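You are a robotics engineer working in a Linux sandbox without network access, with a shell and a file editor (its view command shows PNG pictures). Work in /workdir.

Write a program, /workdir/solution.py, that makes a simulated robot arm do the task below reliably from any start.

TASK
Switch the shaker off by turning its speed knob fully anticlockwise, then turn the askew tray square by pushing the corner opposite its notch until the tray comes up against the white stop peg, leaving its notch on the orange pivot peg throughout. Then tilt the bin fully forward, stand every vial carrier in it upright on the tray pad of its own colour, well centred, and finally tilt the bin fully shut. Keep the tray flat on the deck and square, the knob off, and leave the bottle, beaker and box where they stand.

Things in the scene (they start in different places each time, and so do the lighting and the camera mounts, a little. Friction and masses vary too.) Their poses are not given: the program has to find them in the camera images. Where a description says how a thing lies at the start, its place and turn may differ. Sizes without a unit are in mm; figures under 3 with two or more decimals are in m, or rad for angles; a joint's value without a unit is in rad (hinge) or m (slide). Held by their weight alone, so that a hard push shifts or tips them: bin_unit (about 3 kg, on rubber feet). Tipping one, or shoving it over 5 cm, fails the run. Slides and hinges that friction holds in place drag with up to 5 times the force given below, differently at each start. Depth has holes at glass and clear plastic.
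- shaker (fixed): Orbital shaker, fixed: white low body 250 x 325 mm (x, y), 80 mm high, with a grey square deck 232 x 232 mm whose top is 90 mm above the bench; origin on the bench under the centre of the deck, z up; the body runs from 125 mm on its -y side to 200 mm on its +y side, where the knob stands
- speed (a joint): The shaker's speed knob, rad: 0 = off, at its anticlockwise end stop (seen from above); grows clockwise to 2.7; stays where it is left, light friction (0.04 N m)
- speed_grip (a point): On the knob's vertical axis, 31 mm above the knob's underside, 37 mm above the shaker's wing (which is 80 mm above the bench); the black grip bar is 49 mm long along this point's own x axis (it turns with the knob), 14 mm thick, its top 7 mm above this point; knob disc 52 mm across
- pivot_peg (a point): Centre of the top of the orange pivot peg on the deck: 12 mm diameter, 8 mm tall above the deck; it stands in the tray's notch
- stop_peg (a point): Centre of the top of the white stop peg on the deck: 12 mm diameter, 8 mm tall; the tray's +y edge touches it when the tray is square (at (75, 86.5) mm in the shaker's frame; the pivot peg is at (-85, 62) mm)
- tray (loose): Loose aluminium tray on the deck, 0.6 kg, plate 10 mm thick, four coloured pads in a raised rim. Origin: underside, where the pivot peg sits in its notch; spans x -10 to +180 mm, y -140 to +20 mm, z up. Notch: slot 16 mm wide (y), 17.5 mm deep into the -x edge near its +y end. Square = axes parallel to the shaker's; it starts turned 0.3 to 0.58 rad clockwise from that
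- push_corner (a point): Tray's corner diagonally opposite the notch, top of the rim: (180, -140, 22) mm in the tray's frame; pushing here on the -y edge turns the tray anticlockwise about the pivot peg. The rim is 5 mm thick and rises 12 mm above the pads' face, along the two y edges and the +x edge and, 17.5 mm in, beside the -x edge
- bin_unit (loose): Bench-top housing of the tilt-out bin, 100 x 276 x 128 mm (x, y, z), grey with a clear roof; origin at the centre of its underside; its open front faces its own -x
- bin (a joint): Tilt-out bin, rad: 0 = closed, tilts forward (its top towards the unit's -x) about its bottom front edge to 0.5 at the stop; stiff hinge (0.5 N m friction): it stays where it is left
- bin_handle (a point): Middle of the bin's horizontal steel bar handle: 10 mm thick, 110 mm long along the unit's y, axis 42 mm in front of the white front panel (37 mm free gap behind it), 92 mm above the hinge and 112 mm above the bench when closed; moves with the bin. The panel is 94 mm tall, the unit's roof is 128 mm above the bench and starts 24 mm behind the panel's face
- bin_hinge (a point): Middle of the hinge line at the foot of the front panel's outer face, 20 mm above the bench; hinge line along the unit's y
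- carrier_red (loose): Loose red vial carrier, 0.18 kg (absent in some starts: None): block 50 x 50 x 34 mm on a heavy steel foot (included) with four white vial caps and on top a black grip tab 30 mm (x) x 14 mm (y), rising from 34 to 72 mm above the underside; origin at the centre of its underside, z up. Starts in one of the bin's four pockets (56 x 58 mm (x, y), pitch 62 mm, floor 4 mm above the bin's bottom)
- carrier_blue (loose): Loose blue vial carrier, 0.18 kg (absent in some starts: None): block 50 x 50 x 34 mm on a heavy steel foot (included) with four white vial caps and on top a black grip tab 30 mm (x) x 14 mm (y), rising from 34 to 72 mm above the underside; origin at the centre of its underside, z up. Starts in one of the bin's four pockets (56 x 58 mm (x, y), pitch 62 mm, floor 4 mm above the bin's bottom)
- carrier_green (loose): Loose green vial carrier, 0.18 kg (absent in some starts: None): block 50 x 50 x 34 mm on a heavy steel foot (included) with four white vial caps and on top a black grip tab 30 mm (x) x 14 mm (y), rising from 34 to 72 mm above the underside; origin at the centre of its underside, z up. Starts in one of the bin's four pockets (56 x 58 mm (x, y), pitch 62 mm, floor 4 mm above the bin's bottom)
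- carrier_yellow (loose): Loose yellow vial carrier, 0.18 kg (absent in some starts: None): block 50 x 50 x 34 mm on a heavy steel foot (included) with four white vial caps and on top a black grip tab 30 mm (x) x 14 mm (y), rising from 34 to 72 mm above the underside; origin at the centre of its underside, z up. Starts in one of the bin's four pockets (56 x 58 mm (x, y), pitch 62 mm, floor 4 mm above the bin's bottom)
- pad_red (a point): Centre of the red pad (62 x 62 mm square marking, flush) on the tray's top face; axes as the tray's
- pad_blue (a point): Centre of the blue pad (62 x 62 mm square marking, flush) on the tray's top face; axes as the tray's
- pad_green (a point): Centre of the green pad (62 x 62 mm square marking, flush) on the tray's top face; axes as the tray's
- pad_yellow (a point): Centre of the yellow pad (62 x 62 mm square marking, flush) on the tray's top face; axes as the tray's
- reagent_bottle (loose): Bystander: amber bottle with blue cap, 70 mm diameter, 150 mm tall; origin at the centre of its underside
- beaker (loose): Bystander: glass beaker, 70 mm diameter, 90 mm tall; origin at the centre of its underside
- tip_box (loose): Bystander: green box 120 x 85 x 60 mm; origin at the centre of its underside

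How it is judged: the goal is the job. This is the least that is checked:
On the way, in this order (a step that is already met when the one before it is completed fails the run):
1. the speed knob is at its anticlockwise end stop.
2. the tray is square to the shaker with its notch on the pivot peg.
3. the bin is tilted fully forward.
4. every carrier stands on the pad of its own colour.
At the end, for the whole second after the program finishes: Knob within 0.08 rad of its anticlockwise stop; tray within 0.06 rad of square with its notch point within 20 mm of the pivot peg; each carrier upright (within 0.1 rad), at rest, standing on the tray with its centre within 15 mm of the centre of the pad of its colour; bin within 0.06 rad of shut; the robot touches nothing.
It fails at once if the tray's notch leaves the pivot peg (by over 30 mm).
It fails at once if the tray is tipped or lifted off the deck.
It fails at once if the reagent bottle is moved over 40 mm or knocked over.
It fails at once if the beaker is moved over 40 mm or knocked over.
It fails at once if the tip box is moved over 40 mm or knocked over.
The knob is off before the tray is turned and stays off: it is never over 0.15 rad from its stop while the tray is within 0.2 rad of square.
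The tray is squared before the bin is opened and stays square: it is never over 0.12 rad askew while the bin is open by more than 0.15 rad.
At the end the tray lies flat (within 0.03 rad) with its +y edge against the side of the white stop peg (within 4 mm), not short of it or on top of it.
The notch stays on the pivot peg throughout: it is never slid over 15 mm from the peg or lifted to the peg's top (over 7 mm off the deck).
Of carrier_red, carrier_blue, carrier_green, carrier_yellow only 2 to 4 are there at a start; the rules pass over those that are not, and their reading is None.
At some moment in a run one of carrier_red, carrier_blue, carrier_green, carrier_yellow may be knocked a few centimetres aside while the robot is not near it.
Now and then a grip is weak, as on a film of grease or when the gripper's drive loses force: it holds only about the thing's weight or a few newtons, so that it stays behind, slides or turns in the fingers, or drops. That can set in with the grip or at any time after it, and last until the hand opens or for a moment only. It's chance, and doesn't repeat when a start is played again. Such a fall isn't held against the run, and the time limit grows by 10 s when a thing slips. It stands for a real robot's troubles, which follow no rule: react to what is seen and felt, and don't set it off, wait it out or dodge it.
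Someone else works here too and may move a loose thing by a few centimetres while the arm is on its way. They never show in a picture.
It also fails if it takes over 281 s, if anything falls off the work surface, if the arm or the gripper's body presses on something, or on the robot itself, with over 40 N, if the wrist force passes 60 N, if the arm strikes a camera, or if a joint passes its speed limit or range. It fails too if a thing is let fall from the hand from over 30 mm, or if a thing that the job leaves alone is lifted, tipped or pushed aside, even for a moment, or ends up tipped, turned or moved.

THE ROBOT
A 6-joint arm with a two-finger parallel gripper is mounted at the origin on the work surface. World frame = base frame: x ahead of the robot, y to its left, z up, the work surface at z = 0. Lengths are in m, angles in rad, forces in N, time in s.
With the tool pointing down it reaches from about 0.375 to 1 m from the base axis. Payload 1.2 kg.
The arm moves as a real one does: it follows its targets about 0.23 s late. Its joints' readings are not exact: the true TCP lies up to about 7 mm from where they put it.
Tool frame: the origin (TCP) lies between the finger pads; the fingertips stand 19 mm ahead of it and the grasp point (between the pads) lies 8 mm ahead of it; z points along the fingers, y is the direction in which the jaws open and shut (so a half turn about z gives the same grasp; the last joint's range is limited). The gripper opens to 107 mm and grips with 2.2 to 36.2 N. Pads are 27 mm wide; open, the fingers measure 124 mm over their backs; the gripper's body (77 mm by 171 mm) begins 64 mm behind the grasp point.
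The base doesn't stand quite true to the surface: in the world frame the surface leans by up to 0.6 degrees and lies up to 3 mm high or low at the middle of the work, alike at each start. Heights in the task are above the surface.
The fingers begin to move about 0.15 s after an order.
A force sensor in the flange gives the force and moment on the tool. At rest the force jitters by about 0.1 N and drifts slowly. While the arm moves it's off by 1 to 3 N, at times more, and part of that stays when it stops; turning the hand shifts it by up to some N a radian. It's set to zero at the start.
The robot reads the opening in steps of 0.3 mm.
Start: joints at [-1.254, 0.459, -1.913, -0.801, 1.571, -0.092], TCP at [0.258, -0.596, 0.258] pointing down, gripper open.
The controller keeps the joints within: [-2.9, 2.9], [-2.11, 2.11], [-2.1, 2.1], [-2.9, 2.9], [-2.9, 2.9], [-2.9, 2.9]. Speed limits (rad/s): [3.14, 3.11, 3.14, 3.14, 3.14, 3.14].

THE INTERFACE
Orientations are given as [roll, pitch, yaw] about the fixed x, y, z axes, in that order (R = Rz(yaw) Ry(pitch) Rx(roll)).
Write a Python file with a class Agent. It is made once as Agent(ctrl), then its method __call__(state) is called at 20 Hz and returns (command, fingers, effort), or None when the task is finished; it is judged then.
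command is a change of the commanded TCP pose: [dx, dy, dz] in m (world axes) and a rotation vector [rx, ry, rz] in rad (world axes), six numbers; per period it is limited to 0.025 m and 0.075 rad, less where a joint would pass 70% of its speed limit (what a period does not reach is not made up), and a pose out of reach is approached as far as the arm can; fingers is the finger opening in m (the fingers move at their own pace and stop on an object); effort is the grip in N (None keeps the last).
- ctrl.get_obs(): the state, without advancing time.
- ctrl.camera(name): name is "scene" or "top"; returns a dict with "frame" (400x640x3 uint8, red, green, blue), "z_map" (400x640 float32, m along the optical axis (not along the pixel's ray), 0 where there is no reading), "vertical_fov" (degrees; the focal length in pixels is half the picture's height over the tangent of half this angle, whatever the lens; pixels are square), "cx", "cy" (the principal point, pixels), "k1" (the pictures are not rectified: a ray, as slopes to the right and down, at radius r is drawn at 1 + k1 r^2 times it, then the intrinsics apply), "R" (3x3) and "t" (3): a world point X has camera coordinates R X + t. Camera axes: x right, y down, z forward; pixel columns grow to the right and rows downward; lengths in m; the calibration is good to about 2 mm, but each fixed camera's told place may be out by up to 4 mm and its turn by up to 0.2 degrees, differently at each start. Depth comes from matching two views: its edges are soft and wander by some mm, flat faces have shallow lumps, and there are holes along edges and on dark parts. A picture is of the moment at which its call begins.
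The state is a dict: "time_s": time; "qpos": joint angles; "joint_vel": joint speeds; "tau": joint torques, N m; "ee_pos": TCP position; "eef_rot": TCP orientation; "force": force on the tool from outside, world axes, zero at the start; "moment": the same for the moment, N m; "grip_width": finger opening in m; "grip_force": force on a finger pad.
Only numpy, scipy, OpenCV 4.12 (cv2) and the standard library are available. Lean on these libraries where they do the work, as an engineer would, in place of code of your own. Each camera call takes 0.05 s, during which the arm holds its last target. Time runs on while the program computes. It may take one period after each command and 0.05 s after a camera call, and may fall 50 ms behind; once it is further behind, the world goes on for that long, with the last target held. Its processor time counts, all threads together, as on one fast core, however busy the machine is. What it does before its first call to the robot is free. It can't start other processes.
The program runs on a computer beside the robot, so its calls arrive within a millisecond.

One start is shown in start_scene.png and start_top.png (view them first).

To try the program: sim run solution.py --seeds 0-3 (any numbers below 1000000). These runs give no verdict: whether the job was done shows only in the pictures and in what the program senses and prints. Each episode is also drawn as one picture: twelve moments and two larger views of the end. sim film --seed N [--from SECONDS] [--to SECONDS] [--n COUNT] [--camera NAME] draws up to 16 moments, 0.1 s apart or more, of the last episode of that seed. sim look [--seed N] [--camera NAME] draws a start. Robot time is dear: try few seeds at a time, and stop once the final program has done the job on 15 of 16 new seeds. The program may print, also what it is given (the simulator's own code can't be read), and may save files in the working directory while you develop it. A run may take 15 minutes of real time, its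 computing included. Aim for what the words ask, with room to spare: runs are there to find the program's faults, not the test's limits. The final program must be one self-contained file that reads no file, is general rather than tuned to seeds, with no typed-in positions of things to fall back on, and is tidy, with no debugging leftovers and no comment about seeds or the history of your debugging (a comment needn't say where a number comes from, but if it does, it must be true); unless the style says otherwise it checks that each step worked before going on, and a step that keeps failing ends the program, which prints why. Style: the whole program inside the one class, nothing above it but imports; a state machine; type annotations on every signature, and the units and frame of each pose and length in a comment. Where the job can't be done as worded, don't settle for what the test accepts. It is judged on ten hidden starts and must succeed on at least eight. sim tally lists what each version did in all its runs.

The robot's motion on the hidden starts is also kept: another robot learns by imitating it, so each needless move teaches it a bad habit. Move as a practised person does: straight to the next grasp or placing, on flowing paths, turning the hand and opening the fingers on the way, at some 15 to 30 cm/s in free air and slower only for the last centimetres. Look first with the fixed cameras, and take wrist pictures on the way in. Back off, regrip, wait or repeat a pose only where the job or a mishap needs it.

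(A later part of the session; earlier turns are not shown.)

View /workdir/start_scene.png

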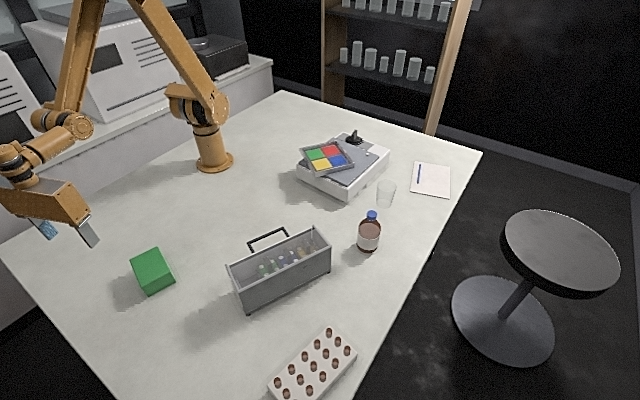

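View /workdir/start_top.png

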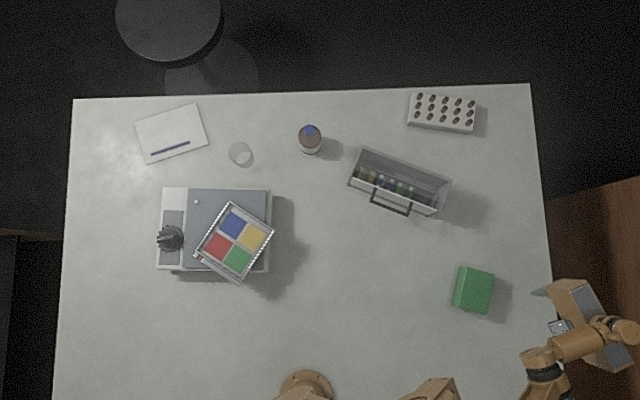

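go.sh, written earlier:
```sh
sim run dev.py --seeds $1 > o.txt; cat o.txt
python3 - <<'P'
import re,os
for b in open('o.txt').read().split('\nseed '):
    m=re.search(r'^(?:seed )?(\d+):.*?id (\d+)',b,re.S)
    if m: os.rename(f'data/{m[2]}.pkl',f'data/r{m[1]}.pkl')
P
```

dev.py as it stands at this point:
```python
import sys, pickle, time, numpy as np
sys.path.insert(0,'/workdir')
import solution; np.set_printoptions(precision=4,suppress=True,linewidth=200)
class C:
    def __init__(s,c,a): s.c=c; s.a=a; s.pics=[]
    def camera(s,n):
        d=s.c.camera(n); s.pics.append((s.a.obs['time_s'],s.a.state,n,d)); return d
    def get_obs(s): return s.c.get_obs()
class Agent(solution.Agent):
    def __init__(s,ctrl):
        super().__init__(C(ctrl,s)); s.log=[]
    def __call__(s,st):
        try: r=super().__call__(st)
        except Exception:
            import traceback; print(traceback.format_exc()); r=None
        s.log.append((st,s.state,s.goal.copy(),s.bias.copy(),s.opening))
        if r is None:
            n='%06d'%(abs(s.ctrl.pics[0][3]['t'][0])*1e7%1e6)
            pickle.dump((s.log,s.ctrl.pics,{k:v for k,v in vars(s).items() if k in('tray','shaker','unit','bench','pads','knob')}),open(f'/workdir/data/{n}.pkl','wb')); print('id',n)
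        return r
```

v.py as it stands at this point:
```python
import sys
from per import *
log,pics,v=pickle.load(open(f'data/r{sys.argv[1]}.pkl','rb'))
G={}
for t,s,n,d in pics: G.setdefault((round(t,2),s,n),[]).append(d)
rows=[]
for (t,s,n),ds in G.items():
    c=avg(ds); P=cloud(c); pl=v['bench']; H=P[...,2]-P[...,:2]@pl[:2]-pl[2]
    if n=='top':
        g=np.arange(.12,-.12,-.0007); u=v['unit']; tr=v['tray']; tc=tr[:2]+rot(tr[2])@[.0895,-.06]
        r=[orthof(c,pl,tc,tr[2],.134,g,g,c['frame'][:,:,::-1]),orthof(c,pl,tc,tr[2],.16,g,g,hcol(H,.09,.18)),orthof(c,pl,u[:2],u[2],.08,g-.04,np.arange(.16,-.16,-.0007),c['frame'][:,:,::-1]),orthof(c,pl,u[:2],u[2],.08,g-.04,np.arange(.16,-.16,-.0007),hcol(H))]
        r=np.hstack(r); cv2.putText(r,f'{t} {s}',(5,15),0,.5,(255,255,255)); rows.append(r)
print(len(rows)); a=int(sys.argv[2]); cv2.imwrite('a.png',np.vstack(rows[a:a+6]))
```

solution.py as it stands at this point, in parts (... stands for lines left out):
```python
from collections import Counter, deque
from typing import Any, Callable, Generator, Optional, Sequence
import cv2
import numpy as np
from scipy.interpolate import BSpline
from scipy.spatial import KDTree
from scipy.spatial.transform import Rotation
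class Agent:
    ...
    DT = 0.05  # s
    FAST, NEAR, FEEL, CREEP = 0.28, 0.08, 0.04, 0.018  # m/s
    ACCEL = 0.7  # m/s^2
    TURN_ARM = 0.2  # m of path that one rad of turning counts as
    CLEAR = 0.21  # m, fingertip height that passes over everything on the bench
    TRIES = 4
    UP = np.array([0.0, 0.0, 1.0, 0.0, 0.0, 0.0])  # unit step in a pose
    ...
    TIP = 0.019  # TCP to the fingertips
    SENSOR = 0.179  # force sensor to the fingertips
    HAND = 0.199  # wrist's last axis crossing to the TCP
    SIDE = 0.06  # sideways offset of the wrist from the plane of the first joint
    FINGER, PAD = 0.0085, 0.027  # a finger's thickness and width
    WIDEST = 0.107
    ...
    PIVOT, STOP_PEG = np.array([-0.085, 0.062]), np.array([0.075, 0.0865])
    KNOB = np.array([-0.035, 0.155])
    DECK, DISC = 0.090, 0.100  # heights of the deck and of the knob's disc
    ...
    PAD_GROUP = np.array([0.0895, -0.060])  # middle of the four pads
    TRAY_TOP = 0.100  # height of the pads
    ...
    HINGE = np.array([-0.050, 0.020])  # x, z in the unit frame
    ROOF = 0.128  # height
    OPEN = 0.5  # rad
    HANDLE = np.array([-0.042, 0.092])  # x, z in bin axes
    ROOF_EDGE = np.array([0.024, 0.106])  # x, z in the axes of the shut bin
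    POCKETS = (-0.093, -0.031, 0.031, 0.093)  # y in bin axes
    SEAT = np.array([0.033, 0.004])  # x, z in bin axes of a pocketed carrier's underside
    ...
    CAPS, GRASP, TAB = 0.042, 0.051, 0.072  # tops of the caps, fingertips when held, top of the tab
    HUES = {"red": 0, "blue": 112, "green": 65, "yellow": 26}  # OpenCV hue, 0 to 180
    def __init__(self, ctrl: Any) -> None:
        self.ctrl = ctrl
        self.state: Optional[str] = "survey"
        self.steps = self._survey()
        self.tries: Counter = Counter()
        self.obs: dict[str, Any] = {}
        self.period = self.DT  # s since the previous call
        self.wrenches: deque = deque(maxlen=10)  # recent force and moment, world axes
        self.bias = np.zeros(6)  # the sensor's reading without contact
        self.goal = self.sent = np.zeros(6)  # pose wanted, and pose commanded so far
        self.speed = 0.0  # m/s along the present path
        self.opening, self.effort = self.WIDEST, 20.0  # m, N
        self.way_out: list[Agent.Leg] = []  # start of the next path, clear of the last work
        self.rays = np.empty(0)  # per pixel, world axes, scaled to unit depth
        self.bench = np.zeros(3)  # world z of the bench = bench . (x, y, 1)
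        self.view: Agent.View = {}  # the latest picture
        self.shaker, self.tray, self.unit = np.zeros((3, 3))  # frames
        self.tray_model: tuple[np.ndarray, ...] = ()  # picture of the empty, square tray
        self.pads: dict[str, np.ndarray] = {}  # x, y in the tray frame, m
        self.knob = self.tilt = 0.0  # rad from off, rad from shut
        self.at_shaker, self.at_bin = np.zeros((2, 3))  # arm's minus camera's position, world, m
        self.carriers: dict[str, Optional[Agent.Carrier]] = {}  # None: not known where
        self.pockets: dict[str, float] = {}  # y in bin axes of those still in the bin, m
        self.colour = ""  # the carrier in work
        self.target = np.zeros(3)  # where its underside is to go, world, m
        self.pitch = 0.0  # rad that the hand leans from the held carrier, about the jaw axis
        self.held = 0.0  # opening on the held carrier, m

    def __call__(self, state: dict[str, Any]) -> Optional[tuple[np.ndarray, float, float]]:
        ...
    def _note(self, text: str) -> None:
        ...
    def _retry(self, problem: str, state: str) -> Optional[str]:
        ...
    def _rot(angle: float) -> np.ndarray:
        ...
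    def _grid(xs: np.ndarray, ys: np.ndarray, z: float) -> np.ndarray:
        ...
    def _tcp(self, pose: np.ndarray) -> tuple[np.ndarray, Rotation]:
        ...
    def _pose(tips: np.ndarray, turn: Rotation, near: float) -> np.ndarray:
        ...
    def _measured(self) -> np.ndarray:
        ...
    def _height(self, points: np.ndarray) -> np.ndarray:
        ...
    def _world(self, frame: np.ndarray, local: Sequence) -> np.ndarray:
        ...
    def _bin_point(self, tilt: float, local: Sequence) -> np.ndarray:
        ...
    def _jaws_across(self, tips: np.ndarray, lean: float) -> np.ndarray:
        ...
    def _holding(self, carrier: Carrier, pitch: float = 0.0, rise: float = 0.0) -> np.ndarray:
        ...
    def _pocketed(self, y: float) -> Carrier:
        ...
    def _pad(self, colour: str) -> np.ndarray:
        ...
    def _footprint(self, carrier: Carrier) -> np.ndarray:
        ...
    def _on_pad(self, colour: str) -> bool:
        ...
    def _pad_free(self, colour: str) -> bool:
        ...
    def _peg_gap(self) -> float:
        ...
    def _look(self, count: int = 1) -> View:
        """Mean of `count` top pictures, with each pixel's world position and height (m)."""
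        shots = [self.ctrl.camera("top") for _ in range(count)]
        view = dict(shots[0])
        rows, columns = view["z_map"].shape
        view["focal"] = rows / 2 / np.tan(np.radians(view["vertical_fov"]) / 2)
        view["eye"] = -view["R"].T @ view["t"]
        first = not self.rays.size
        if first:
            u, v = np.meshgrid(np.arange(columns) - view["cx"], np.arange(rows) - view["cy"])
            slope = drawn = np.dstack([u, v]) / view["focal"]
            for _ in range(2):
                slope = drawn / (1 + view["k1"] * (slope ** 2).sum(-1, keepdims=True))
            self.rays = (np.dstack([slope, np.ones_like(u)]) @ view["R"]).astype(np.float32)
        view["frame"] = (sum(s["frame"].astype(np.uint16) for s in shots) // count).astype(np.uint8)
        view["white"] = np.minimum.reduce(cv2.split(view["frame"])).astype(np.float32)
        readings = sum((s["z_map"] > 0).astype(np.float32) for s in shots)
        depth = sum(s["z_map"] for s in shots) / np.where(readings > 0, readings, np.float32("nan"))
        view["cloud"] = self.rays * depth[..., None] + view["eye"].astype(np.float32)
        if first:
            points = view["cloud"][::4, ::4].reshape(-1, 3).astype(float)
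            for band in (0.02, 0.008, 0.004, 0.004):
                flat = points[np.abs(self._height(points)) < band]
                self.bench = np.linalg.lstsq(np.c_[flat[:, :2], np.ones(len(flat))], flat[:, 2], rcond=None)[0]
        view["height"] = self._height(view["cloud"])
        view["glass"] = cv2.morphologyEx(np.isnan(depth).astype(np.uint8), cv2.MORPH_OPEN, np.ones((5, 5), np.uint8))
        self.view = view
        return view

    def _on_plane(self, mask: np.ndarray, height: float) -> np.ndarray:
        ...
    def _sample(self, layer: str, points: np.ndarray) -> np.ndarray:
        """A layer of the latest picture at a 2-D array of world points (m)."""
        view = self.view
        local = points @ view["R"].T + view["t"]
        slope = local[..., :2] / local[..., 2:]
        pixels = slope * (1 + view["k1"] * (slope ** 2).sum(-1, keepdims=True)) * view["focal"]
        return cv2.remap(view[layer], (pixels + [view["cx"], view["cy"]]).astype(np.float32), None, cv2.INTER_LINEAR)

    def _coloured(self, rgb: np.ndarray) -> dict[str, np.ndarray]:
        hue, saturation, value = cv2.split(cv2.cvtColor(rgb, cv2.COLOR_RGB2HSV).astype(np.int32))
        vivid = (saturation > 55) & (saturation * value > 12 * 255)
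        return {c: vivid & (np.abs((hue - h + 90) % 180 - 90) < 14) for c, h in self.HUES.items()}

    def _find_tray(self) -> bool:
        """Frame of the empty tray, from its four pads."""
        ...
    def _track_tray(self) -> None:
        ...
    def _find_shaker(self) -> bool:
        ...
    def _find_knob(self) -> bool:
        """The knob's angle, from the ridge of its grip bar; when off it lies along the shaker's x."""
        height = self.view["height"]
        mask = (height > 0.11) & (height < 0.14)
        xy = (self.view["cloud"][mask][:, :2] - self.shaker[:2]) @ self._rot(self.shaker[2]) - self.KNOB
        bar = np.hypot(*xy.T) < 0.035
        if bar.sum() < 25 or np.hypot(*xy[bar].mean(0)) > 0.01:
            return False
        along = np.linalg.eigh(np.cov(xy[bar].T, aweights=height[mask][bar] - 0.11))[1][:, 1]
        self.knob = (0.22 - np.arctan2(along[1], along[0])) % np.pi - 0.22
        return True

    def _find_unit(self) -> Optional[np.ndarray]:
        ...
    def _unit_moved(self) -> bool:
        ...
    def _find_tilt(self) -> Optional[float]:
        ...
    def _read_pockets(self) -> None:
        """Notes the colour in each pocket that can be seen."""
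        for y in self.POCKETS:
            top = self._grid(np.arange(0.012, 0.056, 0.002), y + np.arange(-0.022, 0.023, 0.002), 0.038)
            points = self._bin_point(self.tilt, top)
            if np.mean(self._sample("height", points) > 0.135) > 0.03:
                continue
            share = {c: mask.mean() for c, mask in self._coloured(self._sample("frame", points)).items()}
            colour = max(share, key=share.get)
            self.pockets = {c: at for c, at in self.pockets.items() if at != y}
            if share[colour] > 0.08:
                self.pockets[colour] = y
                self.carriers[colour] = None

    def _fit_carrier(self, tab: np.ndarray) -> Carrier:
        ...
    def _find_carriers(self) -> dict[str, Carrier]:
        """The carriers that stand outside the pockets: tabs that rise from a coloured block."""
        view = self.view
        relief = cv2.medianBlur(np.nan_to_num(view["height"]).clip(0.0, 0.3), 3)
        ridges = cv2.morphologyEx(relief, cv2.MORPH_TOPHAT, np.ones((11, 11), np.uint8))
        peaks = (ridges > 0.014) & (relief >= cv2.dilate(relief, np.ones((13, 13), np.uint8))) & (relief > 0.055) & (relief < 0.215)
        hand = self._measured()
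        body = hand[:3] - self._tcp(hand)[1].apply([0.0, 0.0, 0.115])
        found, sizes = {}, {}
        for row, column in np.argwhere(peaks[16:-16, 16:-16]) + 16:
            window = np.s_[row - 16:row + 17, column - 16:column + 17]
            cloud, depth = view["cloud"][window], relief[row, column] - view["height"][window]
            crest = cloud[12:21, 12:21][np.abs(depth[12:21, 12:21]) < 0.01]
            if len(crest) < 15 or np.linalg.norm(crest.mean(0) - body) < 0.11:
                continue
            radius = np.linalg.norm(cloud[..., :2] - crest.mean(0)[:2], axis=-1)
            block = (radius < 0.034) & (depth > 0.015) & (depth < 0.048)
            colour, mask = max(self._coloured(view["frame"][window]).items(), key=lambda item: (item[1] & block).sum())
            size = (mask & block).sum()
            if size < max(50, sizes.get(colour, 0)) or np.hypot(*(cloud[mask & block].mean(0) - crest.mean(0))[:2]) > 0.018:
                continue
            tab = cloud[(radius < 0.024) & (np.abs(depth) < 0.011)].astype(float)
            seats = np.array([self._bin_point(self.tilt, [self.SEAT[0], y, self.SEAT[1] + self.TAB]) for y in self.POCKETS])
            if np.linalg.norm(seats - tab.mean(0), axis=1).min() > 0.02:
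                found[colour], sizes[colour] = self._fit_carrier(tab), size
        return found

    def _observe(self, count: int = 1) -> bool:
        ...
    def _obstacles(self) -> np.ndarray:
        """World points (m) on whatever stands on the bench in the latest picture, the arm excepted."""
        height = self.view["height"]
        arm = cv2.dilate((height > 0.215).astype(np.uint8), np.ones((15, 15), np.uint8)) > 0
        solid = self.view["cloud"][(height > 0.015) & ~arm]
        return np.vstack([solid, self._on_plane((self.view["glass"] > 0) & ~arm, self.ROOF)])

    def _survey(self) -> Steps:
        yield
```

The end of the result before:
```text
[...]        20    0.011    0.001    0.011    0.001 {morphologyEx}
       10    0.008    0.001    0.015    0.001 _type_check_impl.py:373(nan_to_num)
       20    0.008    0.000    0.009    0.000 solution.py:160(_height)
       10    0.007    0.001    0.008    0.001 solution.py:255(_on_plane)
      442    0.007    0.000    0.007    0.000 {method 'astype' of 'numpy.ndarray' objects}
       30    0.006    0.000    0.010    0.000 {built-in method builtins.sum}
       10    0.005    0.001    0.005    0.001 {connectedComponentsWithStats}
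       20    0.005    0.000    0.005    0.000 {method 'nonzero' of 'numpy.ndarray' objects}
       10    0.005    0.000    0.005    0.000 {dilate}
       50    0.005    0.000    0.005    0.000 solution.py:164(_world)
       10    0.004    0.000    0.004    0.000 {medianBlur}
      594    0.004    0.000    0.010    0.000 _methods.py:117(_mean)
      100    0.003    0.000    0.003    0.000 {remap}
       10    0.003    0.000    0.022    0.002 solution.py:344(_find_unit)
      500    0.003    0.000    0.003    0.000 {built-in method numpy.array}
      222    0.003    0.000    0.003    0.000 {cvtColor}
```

```bash
cd /workdir; python3 - <<'E'
s=open('solution.py').read()
s=s[:s.index('    def _survey')]
def rep(a,b):
    global s
    assert s.count(a)==1,a
    s=s.replace(a,b)
rep('''    def _coloured(self, rgb: np.ndarray) -> dict[str, np.ndarray]:
''','''    def _coloured(self, rgb: np.ndarray, least: int = 55) -> dict[str, np.ndarray]:
        """Per colour, the pixels of its hue with a saturation over `least` (0 to 255)."""
''')
rep("(saturation > 55) & (saturation * value > 12 * 255)","(saturation > least) & (saturation * value > 8 * 255)")
rep('''        view["glass"] =''','''        view["arm"] = cv2.dilate((view["height"] > 0.215).astype(np.uint8), np.ones((11, 11), np.uint8))
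        view["glass"] =''')
rep('''            if np.mean(self._sample("height", points) > 0.135) > 0.03:
                continue
''','''            if self._sample("arm", points).any() or np.mean(self._sample("height", points) > 0.135) > 0.03:
                continue
''')
rep('self._coloured(self._sample("frame", points))','self._coloured(self._sample("frame", points), 33)')
rep('''            if share[colour] > 0.08:
                self.pockets[colour] = y
                self.carriers[colour] = None
''','''            if share[colour] > 0.07 and self.carriers.get(colour) is None:
                self.pockets[colour], self.carriers[colour] = y, None
            if self.tilt > 0:
                self.unread.discard(y)
''')
rep('''            seats = np.array([self._bin_point(self.tilt, [self.SEAT[0], y, self.SEAT[1] + self.TAB]) for y in self.POCKETS])
            if np.linalg.norm(seats - tab.mean(0), axis=1).min() > 0.02:
''','''            seats = self._bin_point(self.tilt, [[self.SEAT[0], y, self.SEAT[1] + self.TAB] for y in self.POCKETS])
            if np.linalg.norm(seats - tab.mean(0), axis=1).min() > (0.014 if colour in self.dropped else 0.06):
''')
rep('''        self.colour = ""''','''        self.unread = set(self.POCKETS)  # pockets not yet seen with the bin open
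        self.dropped: set[str] = set()  # carriers that have slipped from the hand
        self.colour = ""''')
rep('''        height = self.view["height"]
        arm = cv2.dilate((height > 0.215).astype(np.uint8), np.ones((15, 15), np.uint8)) > 0
        solid = self.view["cloud"][(height > 0.015) & ~arm]
        return np.vstack([solid, self._on_plane((self.view["glass"] > 0) & ~arm, self.ROOF)])
''','''        view = self.view
        shown = view["arm"] == 0
        glass = self._on_plane((view["glass"] > 0) & shown, self.ROOF)
        return np.vstack([view["cloud"][(view["height"] > 0.015) & shown], glass])
''')
rep('''        self.ctrl = ctrl
''','''        cv2.setNumThreads(1)
        self.ctrl = ctrl
''')
rep('''        self.held = 0.0''','''        self.obstacles = np.empty((0, 3))  # world points from the last picture free of the arm, m
        self.held = 0.0''')
s+='''    # -------------------------------------------------------------------- motion

    def _load(self) -> np.ndarray:
        """Contact force and moment on the hand, world axes."""
        return self.wrenches[-1] - self.bias

    def _tare(self) -> None:
        self.bias = np.mean(list(self.wrenches)[-3:], 0)

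    def _bump(self, along: np.ndarray, force: float) -> Callable[[], bool]:
        """A test for a sudden force against a move `along` (world); the sensor's slow drift drops out."""
        against = -along[:3] / np.linalg.norm(along[:3])
        return lambda: (self.wrenches[-1] - np.mean(list(self.wrenches)[:5], 0))[:3] @ against > force

    def _empty(self) -> bool:
        return self.obs["grip_width"] < self.held - 0.005

    def _wait(self, seconds: float) -> Steps:
        for _ in range(round(seconds / self.DT)):
            yield

    def _glide(self, legs: list[Leg], stop: Optional[Callable[[], bool]] = None, halt: bool = True) -> Steps:
        """Moves on a smooth path shaped by the legs to the last one's pose; True if `stop` ended it.

        Without `halt` the next path takes over at speed. With it, this waits for the arm to catch up.
        """
        legs, self.way_out = self.way_out + legs, []
        points = np.array([np.r_[self.goal, legs[0][1]]] + [np.r_[pose, speed] for pose, speed in legs])
        degree = min(2, len(legs))
        knots = np.r_[[0] * degree, np.linspace(0, 1, len(points) - degree + 1), [1] * degree]
        path = BSpline(knots, points, degree)(np.linspace(0, 1, 40 * len(legs) + 1))
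        steps = np.diff(path, axis=0)
        lengths = np.maximum(np.linalg.norm(steps[:, :3], axis=1), self.TURN_ARM * np.linalg.norm(steps[:, 3:6], axis=1))
        along = np.r_[0, np.cumsum(lengths + 1e-9)]
        limit = path[:, 6].copy()
        if halt:
            limit[-1] = min(limit[-1], self.CREEP)
        braking = 2 * self.ACCEL * along
        limit = np.sqrt(np.minimum.accumulate((limit ** 2 + braking)[::-1])[::-1] - braking)
        done, settling = 0.0, 5 * halt
        while done < along[-1] or settling:
            if stop is not None and stop():
                self.goal, self.speed = self._measured(), 0.0
                return True
            if done < along[-1]:
                self.speed = min(self.speed + self.ACCEL * self.DT, np.interp(done + self.speed * self.DT / 2, along, limit))
                done += self.speed * self.period
                self.goal = np.array([np.interp(done, along, column) for column in path[:, :6].T])
            else:
                settling, self.speed = settling - 1, 0.0
            yield
        return False

    def _lift(self) -> list[Leg]:
        """Legs that rise straight up until the hand may cross the bench."""
        if self.way_out:
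            return []
        return [(self.goal + max(0.0, self.CLEAR + 0.02 - self.goal[2]) * self.UP, self.FAST)]

    def _comply(self, axes: np.ndarray) -> None:
        """Gives way for one period to the contact force along `axes` (rows, world)."""
        velocity = np.clip(0.0005 * axes.T @ axes @ self._load()[:3], -0.015, 0.015)
        self.goal = self.goal + np.r_[velocity * self.DT, 0, 0, 0]

    def _grip(self, effort: float, width: float) -> Steps:
        """Shuts the jaws, letting the hand centre itself; True if they hold something `width` (m) thick."""
        self._tare()
        self.opening, self.effort, self.held = 0.0, effort, width
        jaws = self._tcp(self.goal)[1].apply([[0.0, 1.0, 0.0]])
        widths: deque = deque(maxlen=3)
        for tick in range(25):
            widths.append(self.obs["grip_width"])
            if tick > 6 and np.ptp(widths) < 0.0004 and abs(jaws[0] @ self._load()[:3]) < 5:
                break
            self._comply(jaws)
            yield
        return abs(self.obs["grip_width"] - width) < 0.004

    def _lever(self, pose_at: Callable[[float], np.ndarray], end: float, brace: Optional[np.ndarray] = None) -> Steps:
        """Works the bin with the jaws, between the bin and its housing, until they stall near `end` (m).

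        The housing is too light to hold the hinge's drag, so the hand only follows along:
        `pose_at` gives its pose for an opening. With `brace` (world, m) one fingertip is
        kept pressed on that point of the roof, where it holds by friction.
        """
        aim = self.obs["grip_width"]
        sign = np.sign(end - aim)
        orders, widths = deque([aim] * 3, maxlen=3), deque([np.inf] * 3, maxlen=4)  # the arm lags the fingers
        give, turn, overrun = self.goal - pose_at(aim), 0.0, 0
        hinge = np.r_[self._rot(self.unit[2])[:, 1], 0.0]
        self.effort = 36.0
        while overrun < 6:
            widths.append(self.obs["grip_width"])
            if self.obs["grip_force"] > 33 and abs(widths[-1] - widths[-2]) < 0.0005:
                break
            left = sign * (end - aim)
            if left < -0.005 or sign * (aim - widths[-1]) > 0.012:
                overrun += 1
            else:
                aim += sign * self.DT * (0.03 if left > 0.003 else 0.014)
            orders.append(aim)
            self.opening = orders[0]
            load = self._load()
            if brace is None:
                give[:3] += self.DT * load[:3] * [0.0007, 0.0007, 0.0002]
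            else:
                hand = self._measured()
                sensor = hand[:3] - self._tcp(hand)[1].apply([0.0, 0.0, self.SENSOR])
                turn += self.DT * 0.012 * (load[3:] + np.cross(sensor - brace, load[:3])) @ hinge
                give[2] += self.DT * 0.0002 * (load[2] - 13 - 0.35 * min(self.obs["grip_force"], 28))
            self.goal = pose_at(aim) + give
            if brace is not None:
                self.goal += turn * np.r_[np.cross(hinge, self.goal[:3] - brace), hinge]
            yield
        self.goal = self._measured()

    # -------------------------------------------------------------------- states

    def _survey(self) -> Steps:
        """Finds everything while the arm is still out of the picture."""
        self.goal = self.sent = self._measured()
        self._look(3)
        unit = self._find_unit()
        if unit is None or not (self._find_tray() and self._find_shaker() and self._find_knob()):
            yield
            return self._retry("cannot make out the shaker, tray, knob or bin", "survey")
        self.unit = unit
        self._read_pockets()
        self._note(f"knob at {self.knob:.2f} rad, tray {self.tray[2] - self.shaker[2]:.2f} rad askew, "
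                   f"carriers: {', '.join(self.pockets)}")
        yield
        return "fold_wrist"

    def _over_knob(self, height: float) -> np.ndarray:
        return np.r_[self._world(self.shaker, [*self.KNOB, height]) + self.at_shaker, 0, 0, self.shaker[2] + 2 * np.pi - self.knob]

    def _fold_wrist(self) -> Steps:
        """Swings to the knob, taking joint 5 through zero on the way.

        With the wrist as it starts, the elbow's limit keeps a hand that points down over
        0.6 m from the base. Folded over, it reaches the tray and the bin.
        """
        ends = []
        for pose, side in ((self.goal, 1), (self._over_knob(0.19), -1)):
            reach = np.sqrt(pose[0] ** 2 + pose[1] ** 2 - self.SIDE ** 2)
            swing = np.arctan2(pose[1], pose[0]) - np.arctan2(self.SIDE, reach)
            ends.append([reach, pose[2] + self.TIP + self.HAND, swing, np.pi - side * np.pi / 2,
                         side * np.pi / 2, swing - pose[5] + (1 - side) * np.pi / 2])
        flange = Rotation.from_matrix([[0, -1, 0], [0, 0, -1], [1, 0, 0]])
        legs, yaw = [], self.goal[5]
        for reach, z, swing, pitch, q5, q6 in np.linspace(*ends, 40)[1:]:  # pitch = q2 - q3 + q4
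            turn = Rotation.from_euler("ZYZ", [swing, pitch, q5]) * Rotation.from_euler("y", -q6) * flange
            wrist = np.r_[self._rot(swing) @ [reach, self.SIDE], z]
            legs.append((self._pose(wrist + turn.apply([0.0, 0.0, self.HAND + self.TIP]), turn, yaw), self.FAST))
            yaw = legs[-1][0][5]
        self.opening = 0.040
        # The controller loses a little of the path at the singularity; steer that out against a model of the lag.
        goals, expected = deque([self.goal] * 3, maxlen=3), self.goal
        for _ in self._glide(legs[:-2] + [(self._over_knob(0.19), 0.2), (self._over_knob(0.15), 0.1)], halt=False):
            expected = expected + (goals[0] - expected) / 3.5
            goals.append(self.goal)
            if self.obs["qpos"][4] < -0.4:
                self.sent = self.sent + 0.08 * (self._measured() - expected)
            yield
        if self.obs["qpos"][4] > 0:
            self._note("giving up: the wrist did not fold over")
            return None
        return "turn_knob"

    def _turn_knob(self) -> Steps:
        """Feels the disc beside the grip bar, grips the bar and turns it against its stop."""
        down = [(self._over_knob(self.DISC + 0.022), self.NEAR), (self._over_knob(self.DISC + 0.012), 0.025),
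                (self._over_knob(self.DISC + 0.004), self.CREEP), (self._over_knob(self.DISC - 0.016), self.CREEP)]
        touched = yield from self._glide(down, self._bump(-self.UP, 3.5))
        error = self.goal[2] - self._over_knob(self.DISC)[2]
        if not touched or error > 0.016:
            yield from self._glide([(self._over_knob(0.15), self.NEAR)])
            return self._retry("the fingers did not land on the knob's disc", "turn_knob")
        self.at_shaker[2] += error
        yield from self._glide([(self.goal + 0.004 * self.UP, self.FEEL)])
        stopped = False
        if (yield from self._grip(25.0, 0.014)):
            off = self.shaker[2] + 2 * np.pi
            while not stopped and self.goal[5] < off + 0.25 and self.obs["grip_width"] < 0.018:
                self._comply(np.eye(3)[:2])
                self.goal[5] += self.DT * np.clip(4 * (off - self.goal[5]), 0.25, 1.1)
                yield
                stopped = self._load()[5] < -0.42
            self.goal = self._measured()
            stopped = stopped and self.goal[5] > off - 0.1 and self.obs["grip_width"] < 0.016
        self.opening = 0.036
        yield from self._wait(0.35)
        if not stopped:
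            self.knob = self.shaker[2] + 2 * np.pi - self.goal[5]
            self.opening = 0.040
            yield from self._glide([(self._over_knob(self.DISC + 0.025), self.NEAR)])
            return self._retry("the knob did not come up against its stop", "turn_knob")
        self.at_shaker[:2] += (self.goal - self._over_knob(0.0))[:2]
        self.at_bin = self.at_shaker * [0.5, 0.5, 1.0]
        self._note("knob off")
        yield from self._glide([(self.goal + 0.03 * self.UP, self.FAST)], halt=False)
        self.way_out = [(self.goal + 0.035 * self.UP, self.FAST)]
        return "square_tray"

    def _square_tray(self) -> Steps:
        """Pushes the tray's far corner round the pivot peg until the stop peg pushes back."""
        def pusher(yaw: float, gap: float = 0.0, rise: float = 0.0) -> np.ndarray:
            local = [0.162, -0.140 - self.PAD / 2 - gap, self.DECK + 0.008 + rise]
            return np.r_[self._world(np.r_[self.tray[:2], yaw], local) + self.at_shaker, 0, 0, yaw + 1.5 * np.pi]

        start, square = self.tray[2], self.shaker[2] - 0.012
        self.opening = 0.0 if self.goal[2] > 0.15 else self.opening
        approach = self._glide(self._lift() + [(pusher(start, 0.02, 0.1 if self.tray_model else 0.07), self.FAST),
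                                               (pusher(start, 0.018, 0.035), 0.15)], halt=False)
        for _ in approach:
            if self._measured()[2] > 0.145:
                self.opening = 0.0
            yield
        if (yield from self._glide([(pusher(start, 0.016), 0.06), (pusher(start, 0.009), 0.06)], self._bump(-self.UP, 6), False)):
            return self._retry("something is in the way beside the tray", "inspect")
        arc = [(pusher(yaw), self.NEAR) for yaw in np.arange(start, square - 0.06, 0.04)]
        arc += [(pusher(square - 0.04), 0.025), (pusher(square), self.CREEP), (pusher(square, -0.016), self.CREEP)]
        inward = np.r_[self._rot(square)[:, 1], 0.0]
        stopped = yield from self._glide(arc, self._bump(inward, 5))
        self._observe()
        away = self.goal - 0.012 * np.r_[inward, 0, 0, 0]
        self.way_out = [(away + 0.002 * self.UP, self.NEAR), (away + 0.04 * self.UP, self.FAST), (away + 0.085 * self.UP, self.FAST)]
        if not stopped:
            return self._retry("the tray did not come up against the stop peg", "inspect")
        self.tray = np.r_[self.tray[:2], square]
        self._note("tray against the stop peg")
        return "inspect" if self.tray_model else "open_bin"

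    def _open_bin(self) -> Steps:
        """Spreads the jaws between the handle and the roof's edge until the bin is at its stop."""
        tilts = np.linspace(0, 0.7, 15)
        spans = np.array([self.ROOF_EDGE - self._rot(tilt) @ self.HANDLE for tilt in tilts])
        widths = np.hypot(*spans.T) - 2 * self.FINGER - 0.0065  # less half the bar

        def spreader(width: float, depth: float = 0.015) -> np.ndarray:
            lean = np.interp(width, widths, np.arctan2(spans[:, 1], spans[:, 0]))
            return self._jaws_across(self.ROOF_EDGE - self._rot(lean) @ [max(width, snug) / 2 + self.FINGER, depth], lean)

        snug = np.interp(self.tilt, tilts, widths)
        self.opening = snug - 0.012
        yield from self._glide(self._lift() + [(spreader(snug, -0.075), self.FAST), (spreader(snug, -0.045), 0.2),
                                               (spreader(snug, -0.025), self.NEAR)], halt=False)
        self._look()
        if self._unit_moved():
            return self._retry("the bin unit has been moved", "inspect")
        if not self.tray_model:
            if not self._find_tray() or self._peg_gap() > 0.0025:
                return self._retry("the tray does not look square", "inspect")
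            self._track_tray()
        entry = [(spreader(snug, -0.012), self.FEEL), (spreader(snug), self.FEEL)]
        while (yield from self._glide(entry, self._bump(-self.UP, 5))):
            if self._retry("a finger missed the gap before the roof", "open_bin") is None:
                return None
            on_roof = self.goal[2] - spreader(snug)[2] > 0.009
            self.at_bin[:2] += self._rot(self.unit[2])[:, 0] * (-0.005 if on_roof else 0.005)
            above = self.goal + 0.005 * self.UP
            entry = [(above, self.FEEL), (spreader(snug, 0.01 - (above - spreader(snug))[2]), self.FEEL), (spreader(snug), 0.025)]
        self._tare()
        full = np.interp(self.OPEN, tilts, widths)
        yield from self._lever(spreader, full)
        width = self.obs["grip_width"]
        self.opening = width - 0.014
        yield from self._wait(0.2)
        yield from self._glide([(self.goal + spreader(width, -0.015) - spreader(width), 0.15)], halt=False)
        if abs(width - full) > 0.0035:
            return self._retry("the jaws did not bring the bin to its stop", "inspect")
        jaws = self._tcp(self.goal)[1].apply([0.0, 1.0, 0.0])
        self.at_bin += jaws * (jaws @ (self.goal - spreader(width, -0.015))[:3])
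        self.tilt = self.OPEN
        self.way_out = [(spreader(width, -0.05), self.FAST)]
        self._note("bin open")
        return "choose"

    def _plan(self) -> Optional[str]:
        """The carrier to move next: strays first, then the nearest in the bin, given a free pad."""
        waiting = [c for c, at in self.carriers.items() if at is not None and not self._on_pad(c)]
        waiting += sorted(self.pockets, key=lambda c: np.linalg.norm(self._pocketed(self.pockets[c])[0] - self.goal[:3]))
        return next((c for c in waiting if self._pad_free(c)), waiting[0] if waiting else None)

    def _choose(self) -> Steps:
        """Decides what the job needs next."""
        yield from ()
        if self._peg_gap() > 0.0025:
            return self._retry("the tray stands off the stop peg", "square_tray")
        if self.tilt < self.OPEN and (self.pockets or self.unread):
            return "open_bin"
        if any(at is None and c not in self.pockets for c, at in self.carriers.items()):
            return self._retry("a carrier is not to be seen", "inspect")
        colour = self._plan()
        if colour is not None:
            self.colour, self.target = colour, self._pad(colour)
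            return "take_out" if colour in self.pockets else self._retry(f"the {colour} carrier is off its pad", "pick_up")
        if self.unread:
            return self._retry("not all pockets have been seen", "inspect")
        if self.tilt > 0:
            return "shut_bin"
        self._note("done")
        return None

    def _take_out(self) -> Steps:
        """Draws a carrier out of its pocket along the bin's own axis."""
        colour = self.colour
        carrier = self._pocketed(self.pockets[colour])

        def line(rise: float) -> np.ndarray:
            return self._holding(carrier, 0.0, rise)

        self.opening, self.pitch = 0.036, 0.0
        yield from self._glide(self._lift() + [(line(0.115), self.FAST), (line(0.075), 0.2), (line(0.055), 0.1)], halt=False)
        unit = self.unit
        if not self._observe():
            return self._retry("the bin unit has been moved", "inspect")
        if unit is not self.unit or colour not in self.pockets or not self._pad_free(colour):
            self.way_out, self.speed = [(line(0.1), self.FAST)], 0.0
            return self._retry("things have changed since the last look", "choose")
        while True:
            if (yield from self._glide([(line(0.02), 0.06), (line(0.0), self.FEEL)], self._bump(line(0) - line(1), 6))):
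                if np.linalg.norm((self.goal - line(0.0))[:3]) > 0.008:
                    self.way_out = [(line(0.1), 0.15)]
                    return self._retry("the fingers met something in the bin", "inspect")
                yield from self._glide([(self.goal + line(0.002) - line(0.0), self.FEEL)])
            gripped = yield from self._grip(14.0, 0.014)
            start = self.goal - line(0.0)
            if gripped and not (yield from self._glide([(line(0.02) + start, 0.1), (line(0.06) + start, 0.15)], self._empty, False)):
                break
            self.opening = 0.036
            if self._retry(f"the {colour} carrier stayed in its pocket", "take_out") is None:
                return None
            if not gripped:
                self.way_out = [(line(0.1), 0.15)]
                return "inspect"
            yield from self._wait(0.3)
        self._observe()
        self.pockets.pop(colour, None)
        if not self._pad_free(colour):
            self._note(f"the {colour} pad has just been blocked; putting the carrier back")
            self.speed = 0.0
            yield from self._glide([(line(0.02) + start, self.NEAR), (line(0.0) + start, 0.025)], self._bump(line(0) - line(1), 8))
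            self.opening = 0.036
            yield from self._wait(0.35)
            self.way_out = [(line(0.06), 0.15), (line(0.1), self.FAST)]
            return "inspect"
        self.way_out = [(line(0.1), 0.2), (line(0.14), self.FAST)]
        return "set_down"

    def _clear_grasp(self, carrier: Carrier) -> Optional[tuple[Carrier, float, float]]:
        """A way to hold a stray carrier that fits past its surroundings: (carrier, pitch, tab thickness in m)."""
        base, turn = carrier
        around = self.obstacles[np.hypot(*(self.obstacles[:, :2] - base[:2]).T) < 0.2]
        around = around[np.hypot(*turn.inv().apply(around - base)[:, :2].T) > 0.03] if len(around) else around
        options = []
        for quarter in range(4):
            turned = (base, turn * Rotation.from_euler("z", quarter * np.pi / 2))
            thickness = 0.030 if quarter % 2 else 0.014
            for pitch in (0.0, 0.35, -0.35):
                pose = self._holding(turned, pitch)
                if abs(pose[5] - np.pi) > 1.7:
                    continue
                x, y, z = np.abs((around - pose[:3]) @ self._tcp(pose)[1].as_matrix()).T * [[1], [1], [0]] \\
                    + np.outer([0, 0, 1], (pose[:3] - around) @ self._tcp(pose)[1].as_matrix()[:, 2])
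                body = (x < 0.048) & (y < 0.095) & (z > 0.060)
                fingers = (x < 0.018) & (y < thickness / 2 + 0.023) & (z > 0.0)
                cost = (body | fingers).sum() + 3 * (quarter % 2) + 10 * abs(pitch) + 5 * np.hypot(*pose[3:5])
                options.append((cost, turned, pitch, thickness))
        cost, *grasp = min(options, key=lambda option: option[0])
        return tuple(grasp) if cost < 40 else None

    def _parking(self) -> np.ndarray:
        """The nearest place on the bench (world, m) with room for the hand all round."""
        spots = np.array([[r * np.cos(a), r * np.sin(a), 0.0] for r in (0.42, 0.48, 0.54) for a in np.arange(-1.2, 1.25, 0.05)])
        room = np.minimum(KDTree(self.obstacles[::3, :2]).query(spots[:, :2])[0], 0.13)
        return self._world(np.zeros(3), spots[np.argmax(100 * room - np.linalg.norm(spots - self.goal[:3], axis=1))])

    def _pick_up(self) -> Steps:
        """Takes hold of a carrier that was knocked, dropped or set down off centre."""
        colour = self.colour
        self.obstacles = self._obstacles()
        grasp = self._clear_grasp(self.carriers[colour])
        if grasp is None:
            return self._retry(f"no room to grip the {colour} carrier", "inspect")
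        carrier, self.pitch, thickness = grasp
        if not self._pad_free(colour):
            self.target = self._parking()
        hold = self._holding(carrier, self.pitch)
        back = np.r_[self._tcp(hold)[1].apply([0.0, 0.0, -1.0]), 0, 0, 0]
        above = hold + 0.05 * back
        above[2] = max(above[2] + 0.02, self.CLEAR)
        self.opening = thickness + 0.022
        yield from self._glide(self._lift() + [(above, self.FAST), (hold + 0.045 * back, 0.15), (hold + 0.03 * back, 0.06)], halt=False)
        if (yield from self._glide([(hold, self.FEEL)], self._bump(-back, 5))):
            if (self.goal - hold) @ back > 0.008:
                self.way_out = [(hold + 0.05 * back, 0.15), (above, self.FAST)]
                return self._retry(f"the fingers missed the {colour} carrier", "inspect")
            yield from self._glide([(self.goal + 0.002 * back, self.FEEL)])
        if not (yield from self._grip(14.0, thickness)):
            self.opening = thickness + 0.022
            yield from self._wait(0.3)
            return self._retry(f"the fingers missed the {colour} carrier", "inspect")
        # Lift just over the blocks for a short shift on the tray; otherwise over the tabs too.
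        line = np.linspace(carrier[0], self.target, 20)
        hop = np.linalg.norm(line[-1] - line[0]) < 0.11 and abs(line[-1, 2] - line[0, 2]) < 0.015 and all(
            np.hypot(*(line - at[0])[:, :2].T).min() > 0.045 for c, at in self.carriers.items() if c != colour and at is not None)
        out = self.goal + np.r_[carrier[1].apply([0.0, 0.0, 0.03]), 0, 0, 0]
        self.way_out = [(out, 0.12), (out + (0.03 if hop else max(0.03, 0.26 - out[2])) * self.UP, self.FAST)]
        self.carriers[colour] = None
        return "set_down"

    def _set_down(self) -> Steps:
        """Carries the held carrier to its target and lowers it until it stands."""
        colour = self.colour
        carrier = (self.target, Rotation.from_euler("z", self.tray[2]))

        def over(rise: float) -> np.ndarray:
            return self._holding(carrier, self.pitch, rise)

        leaving = self.way_out[-1][0]
        if np.hypot(*(leaving - over(0.0))[:2]) < 0.11 and leaving[2] < 0.235:
            legs = [(over(0.06), 0.2)]
        else:
            top = over(self.TRAY_TOP + 0.11 - self._height(self.target))
            middle = (leaving + top) / 2
            middle[2] = top[2]
            legs = [(middle, self.FAST), (top, self.FAST), (top - 0.04 * self.UP, self.FAST)]
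        lost = yield from self._glide(legs + [(over(0.04), 0.13), (over(0.025), 0.07)], self._empty, False)
        bump = self._bump(-self.UP, 3.5)
        stands = not lost and (yield from self._glide([(over(0.012), self.FEEL), (over(0.004), self.CREEP), (over(-0.014), self.CREEP)],
                                                      lambda: bump() or self._empty()))
        lost = lost or self._empty()
        rise = self.goal[2] - over(0.0)[2]
        self.opening = self.held + 0.022
        if lost or not stands:
            yield from self._wait(0.3)
            self.dropped.add(colour)
            return self._retry(f"the {colour} carrier slipped from the hand", "inspect")
        self.goal = self.goal + 0.001 * self.UP
        seen = self._observe(2)
        tilt = self._find_tilt()
        self.carriers[colour] = carrier
        self._note(f"{colour} carrier set down")
        yield from self._wait(0.15)
        yield from self._glide([(self.goal + 0.03 * self.UP, self.FAST)], halt=False)
        self.way_out = [(self.goal + max(0.035, self.CLEAR + 0.02 - self.goal[2]) * self.UP, self.FAST)]
        doubtful = not seen or rise > 0.02 or (tilt is not None and abs(tilt - self.tilt) > 0.06)
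        return "inspect" if doubtful or self.tilt == 0 else "choose"

    def _shut_bin(self) -> Steps:
        """Braces one fingertip on the roof and draws the panel in with the other."""
        brace, press = np.array([0.052, self.ROOF - self.HINGE[1]]), np.array([0.0, 0.087])  # x, z in bin axes
        spans = np.array([brace - self._rot(tilt) @ press for tilt in np.linspace(-0.1, self.OPEN, 13)])
        widths = np.hypot(*spans.T)

        def squeezer(width: float) -> np.ndarray:
            lean = np.interp(width, widths, np.arctan2(spans[:, 1], spans[:, 0]))
            return self._jaws_across(brace - self._rot(lean) @ [width / 2, 0.0], lean)

        self.opening = self.WIDEST if self.tilt > 0.3 else 0.09
        landing = squeezer(self.opening)
        yield from self._glide(self._lift() + [(landing + 0.085 * self.UP, self.FAST), (landing + 0.055 * self.UP, 0.2),
                                               (landing + 0.035 * self.UP, self.NEAR)], halt=False)
        unit = self.unit
        if not self._observe():
            return self._retry("the bin unit has been moved", "inspect")
        if unit is not self.unit or self._plan() is not None:
            self.way_out, self.speed = [(landing + 0.08 * self.UP, self.FAST)], 0.0
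            return self._retry("things have changed since the last look", "choose")
        down = [(landing + 0.012 * self.UP, self.FEEL), (landing + 0.004 * self.UP, self.CREEP), (landing - 0.012 * self.UP, self.CREEP)]
        touched = yield from self._glide(down, self._bump(-self.UP, 3.5))
        if not touched or self.goal[2] > landing[2] + 0.012:
            return self._retry("the fingertip did not land on the roof", "inspect")
        self.bias = np.mean(list(self.wrenches)[:5], 0)
        point = self._bin_point(0.0, [brace[0], 0.0, brace[1]]) + self.at_bin + (self.goal - landing)[:3]
        self.goal = self.goal - 0.001 * self.UP
        yield from self._lever(squeezer, float(np.hypot(*(brace - press))), point)
        self.opening = self.obs["grip_width"] + 0.012
        self.goal = self.goal + 0.002 * self.UP
        yield from self._wait(0.15)
        back = np.r_[self._tcp(self.goal)[1].apply([0.0, 0.0, -1.0]), 0, 0, 0]
        self.way_out = [(self.goal + 0.02 * back, 0.15), (self.goal + 0.06 * back + 0.02 * self.UP, self.FAST)]
        self.tilt = 0.0
        return "inspect"

    def _inspect(self) -> Steps:
        """Draws the arm out of the top camera's way and takes stock of everything."""
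        swing = np.arctan2(self.unit[1], self.unit[0]) - 0.5
        aside = np.r_[self._rot(swing) @ [0.42, 0.0], self.CLEAR + 0.02, 0, 0, np.clip(self.goal[5], np.pi + swing - 2.2, np.pi + swing + 2.2)]
        yield from self._glide(self._lift() + [(aside, self.FAST)])
        self._look(2)
        unit = self._find_unit()
        if unit is None and self._unit_moved():
            return self._retry("the bin unit is not to be seen", "inspect")
        self.unit = self.unit if unit is None else unit
        tilt = self._find_tilt()
        if tilt is not None:
            if abs(tilt - self.tilt) > 0.035 and self._retry("the bin is not at its stop", "choose") is None:
                return None
            self.tilt = 0.0 if tilt < 0.025 else self.OPEN if tilt > 0.465 else tilt
        if not self.tray_model:
            if not self._find_tray():
                return self._retry("the tray is not to be seen", "inspect")
            if self._peg_gap() <= 0.0025:
                self._track_tray()
        self.carriers = dict.fromkeys(self.carriers)
        self._observe(2)
        return "choose"
'''
open('solution.py','w').write(s)
E
cat > dev.py <<'E'
import sys, pickle, time, numpy as np
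sys.path.insert(0,'/workdir')
import solution; np.set_printoptions(precision=1,suppress=True,linewidth=200)
class C:
    def __init__(s,c,a): s.c=c; s.a=a; s.pics=[]
    def camera(s,n):
        d=s.c.camera(n); s.pics.append((s.a.obs['time_s'],s.a.state,n,d)); return d
class Agent(solution.Agent):
    def __init__(s,ctrl):
        super().__init__(C(ctrl,s)); s.log=[]
    def _note(s,t):
        if t=='knob off': t+=f' {s.at_shaker*1e3}'
        if t=='bin open': t+=f' {s.at_bin*1e3} gap {s._peg_gap()*1e3:.1f}'
        if t=='done' or 'off its' in t: t+=' '+' '.join(f'{k[0]}{(c[0]-s._pad(k))*1e3}' for k,c in s.carriers.items() if c is not None)+f' gap {s._peg_gap()*1e3:.1f} tilt {s._find_tilt()}'
        super()._note(t)
    def _lever(s,p,end,b=None):
        n=len(s.log); u=s.unit*1e3; yield from super()._lever(p,end,b)
        print('        lever','w %.1f/%.1f'%(s.obs['grip_width']*1e3,end*1e3),'F %.0f'%np.median([l[0]['grip_force'] for l in s.log[n+10:]] or [0]),'unit',u)
    def __call__(s,st):
        try: r=super().__call__(st)
        except Exception:
            import traceback; print(traceback.format_exc()); r=None
        s.log.append((st,s.state,s.goal.copy(),s.bias.copy(),s.opening))
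        if r is None:
            n='%06d'%(abs(s.ctrl.pics[0][3]['t'][0])*1e7%1e6)
            pics=[(t,a,b,dict(d,z_map=(d['z_map']*1e4).astype(np.uint16))) for t,a,b,d in s.ctrl.pics]
            pics=pics[:3]+pics[3:][-42:]
            pickle.dump((s.log,pics,{k:v for k,v in vars(s).items() if k in('tray','shaker','unit','bench','pads','knob')}),open(f'/workdir/data/{n}.pkl','wb')); print('unit',s.unit*1e3,'id',n)
        return r
E
sed -i 's/G.setdefault((round(t,2),s,n),\[\]).append(d)/G.setdefault((round(t,2),s,n),[]).append(dict(d,z_map=d["z_map"]*1e-4))/' v.py
bash go.sh 1-2
```

```text
seed 1: ran (63.7 s)
  peaks (forces smoothed over 0.04 s; joint_speed as a share of its limit): {'wrist_N': 24.14, 'joint_speed': 0.42}; upsets: ['carrier_green knocked at 41.4 s']
  printed:
      0.0 s  knob at 1.71 rad, tray -0.46 rad askew, carriers: green, yellow, red
     12.2 s  knob off [ 4.2 -0.3  4.1]
     16.9 s  tray against the stop peg
            lever w 90.6/90.9 F 6 unit [ 634.  -148.3 -338.8]
     22.8 s  bin open [ 4.8 -1.1  5.3] gap 0.2
     29.8 s  green carrier set down
     37.1 s  red carrier set down
     44.8 s  yellow carrier set down
     45.3 s  the green carrier is off its pad g[-16.5  22.8   1. ] y[-0.1  0.   0. ] r[-0.7 11.1  2.3] gap 0.1 tilt 0.48499999999999965
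     49.4 s  green carrier set down
     49.9 s  the red carrier is off its pad g[0. 0. 0.] y[-0.1  0.   0. ] r[-0.7 11.1  2.3] gap 0.1 tilt 0.4899999999999997
     53.9 s  red carrier set down
            lever w 51.1/56.1 F 9 unit [ 634.  -148.3 -338.8]
     62.2 s  done g[-0.5  0.   0.3] y[2.2 0.6 1.9] r[-0.2 -0.3  1.3] gap 0.3 tilt -4.163336342344337e-17
    unit [ 634.  -148.3 -339. ] id 794936
seed 2: ran (55.27 s, 0.22 s of it while the program computed)
  peaks (forces smoothed over 0.04 s; joint_speed as a share of its limit): {'wrist_N': 21.21, 'joint_speed': 0.6}
  printed:
      0.0 s  knob at 1.27 rad, tray -0.57 rad askew, carriers: green, red, blue
     11.8 s  knob off [3.9 1.7 1.2]
     16.7 s  tray against the stop peg
            lever w 90.6/90.9 F 11 unit [ 619.5 -132.9  228.9]
     22.6 s  bin open [0.8 0.6 0.7] gap 0.5
     29.6 s  red carrier set down
     37.0 s  blue carrier set down
     45.5 s  green carrier set down
            lever w 51.1/56.1 F 10 unit [ 619.5 -132.9  228.9]
     53.5 s  done g[4.2 0.7 0.7] r[ 4.6 -0.4  1.2] b[ 4.2  0.5 -1.1] gap 0.4 tilt -0.005000000000000039
    unit [ 619.6 -132.9  228.7] id 318851
seed 1 drawn, picture: /workdir/pics/film_21_1.png
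seed 2 drawn, picture: /workdir/pics/film_21_2.png
2 run
```

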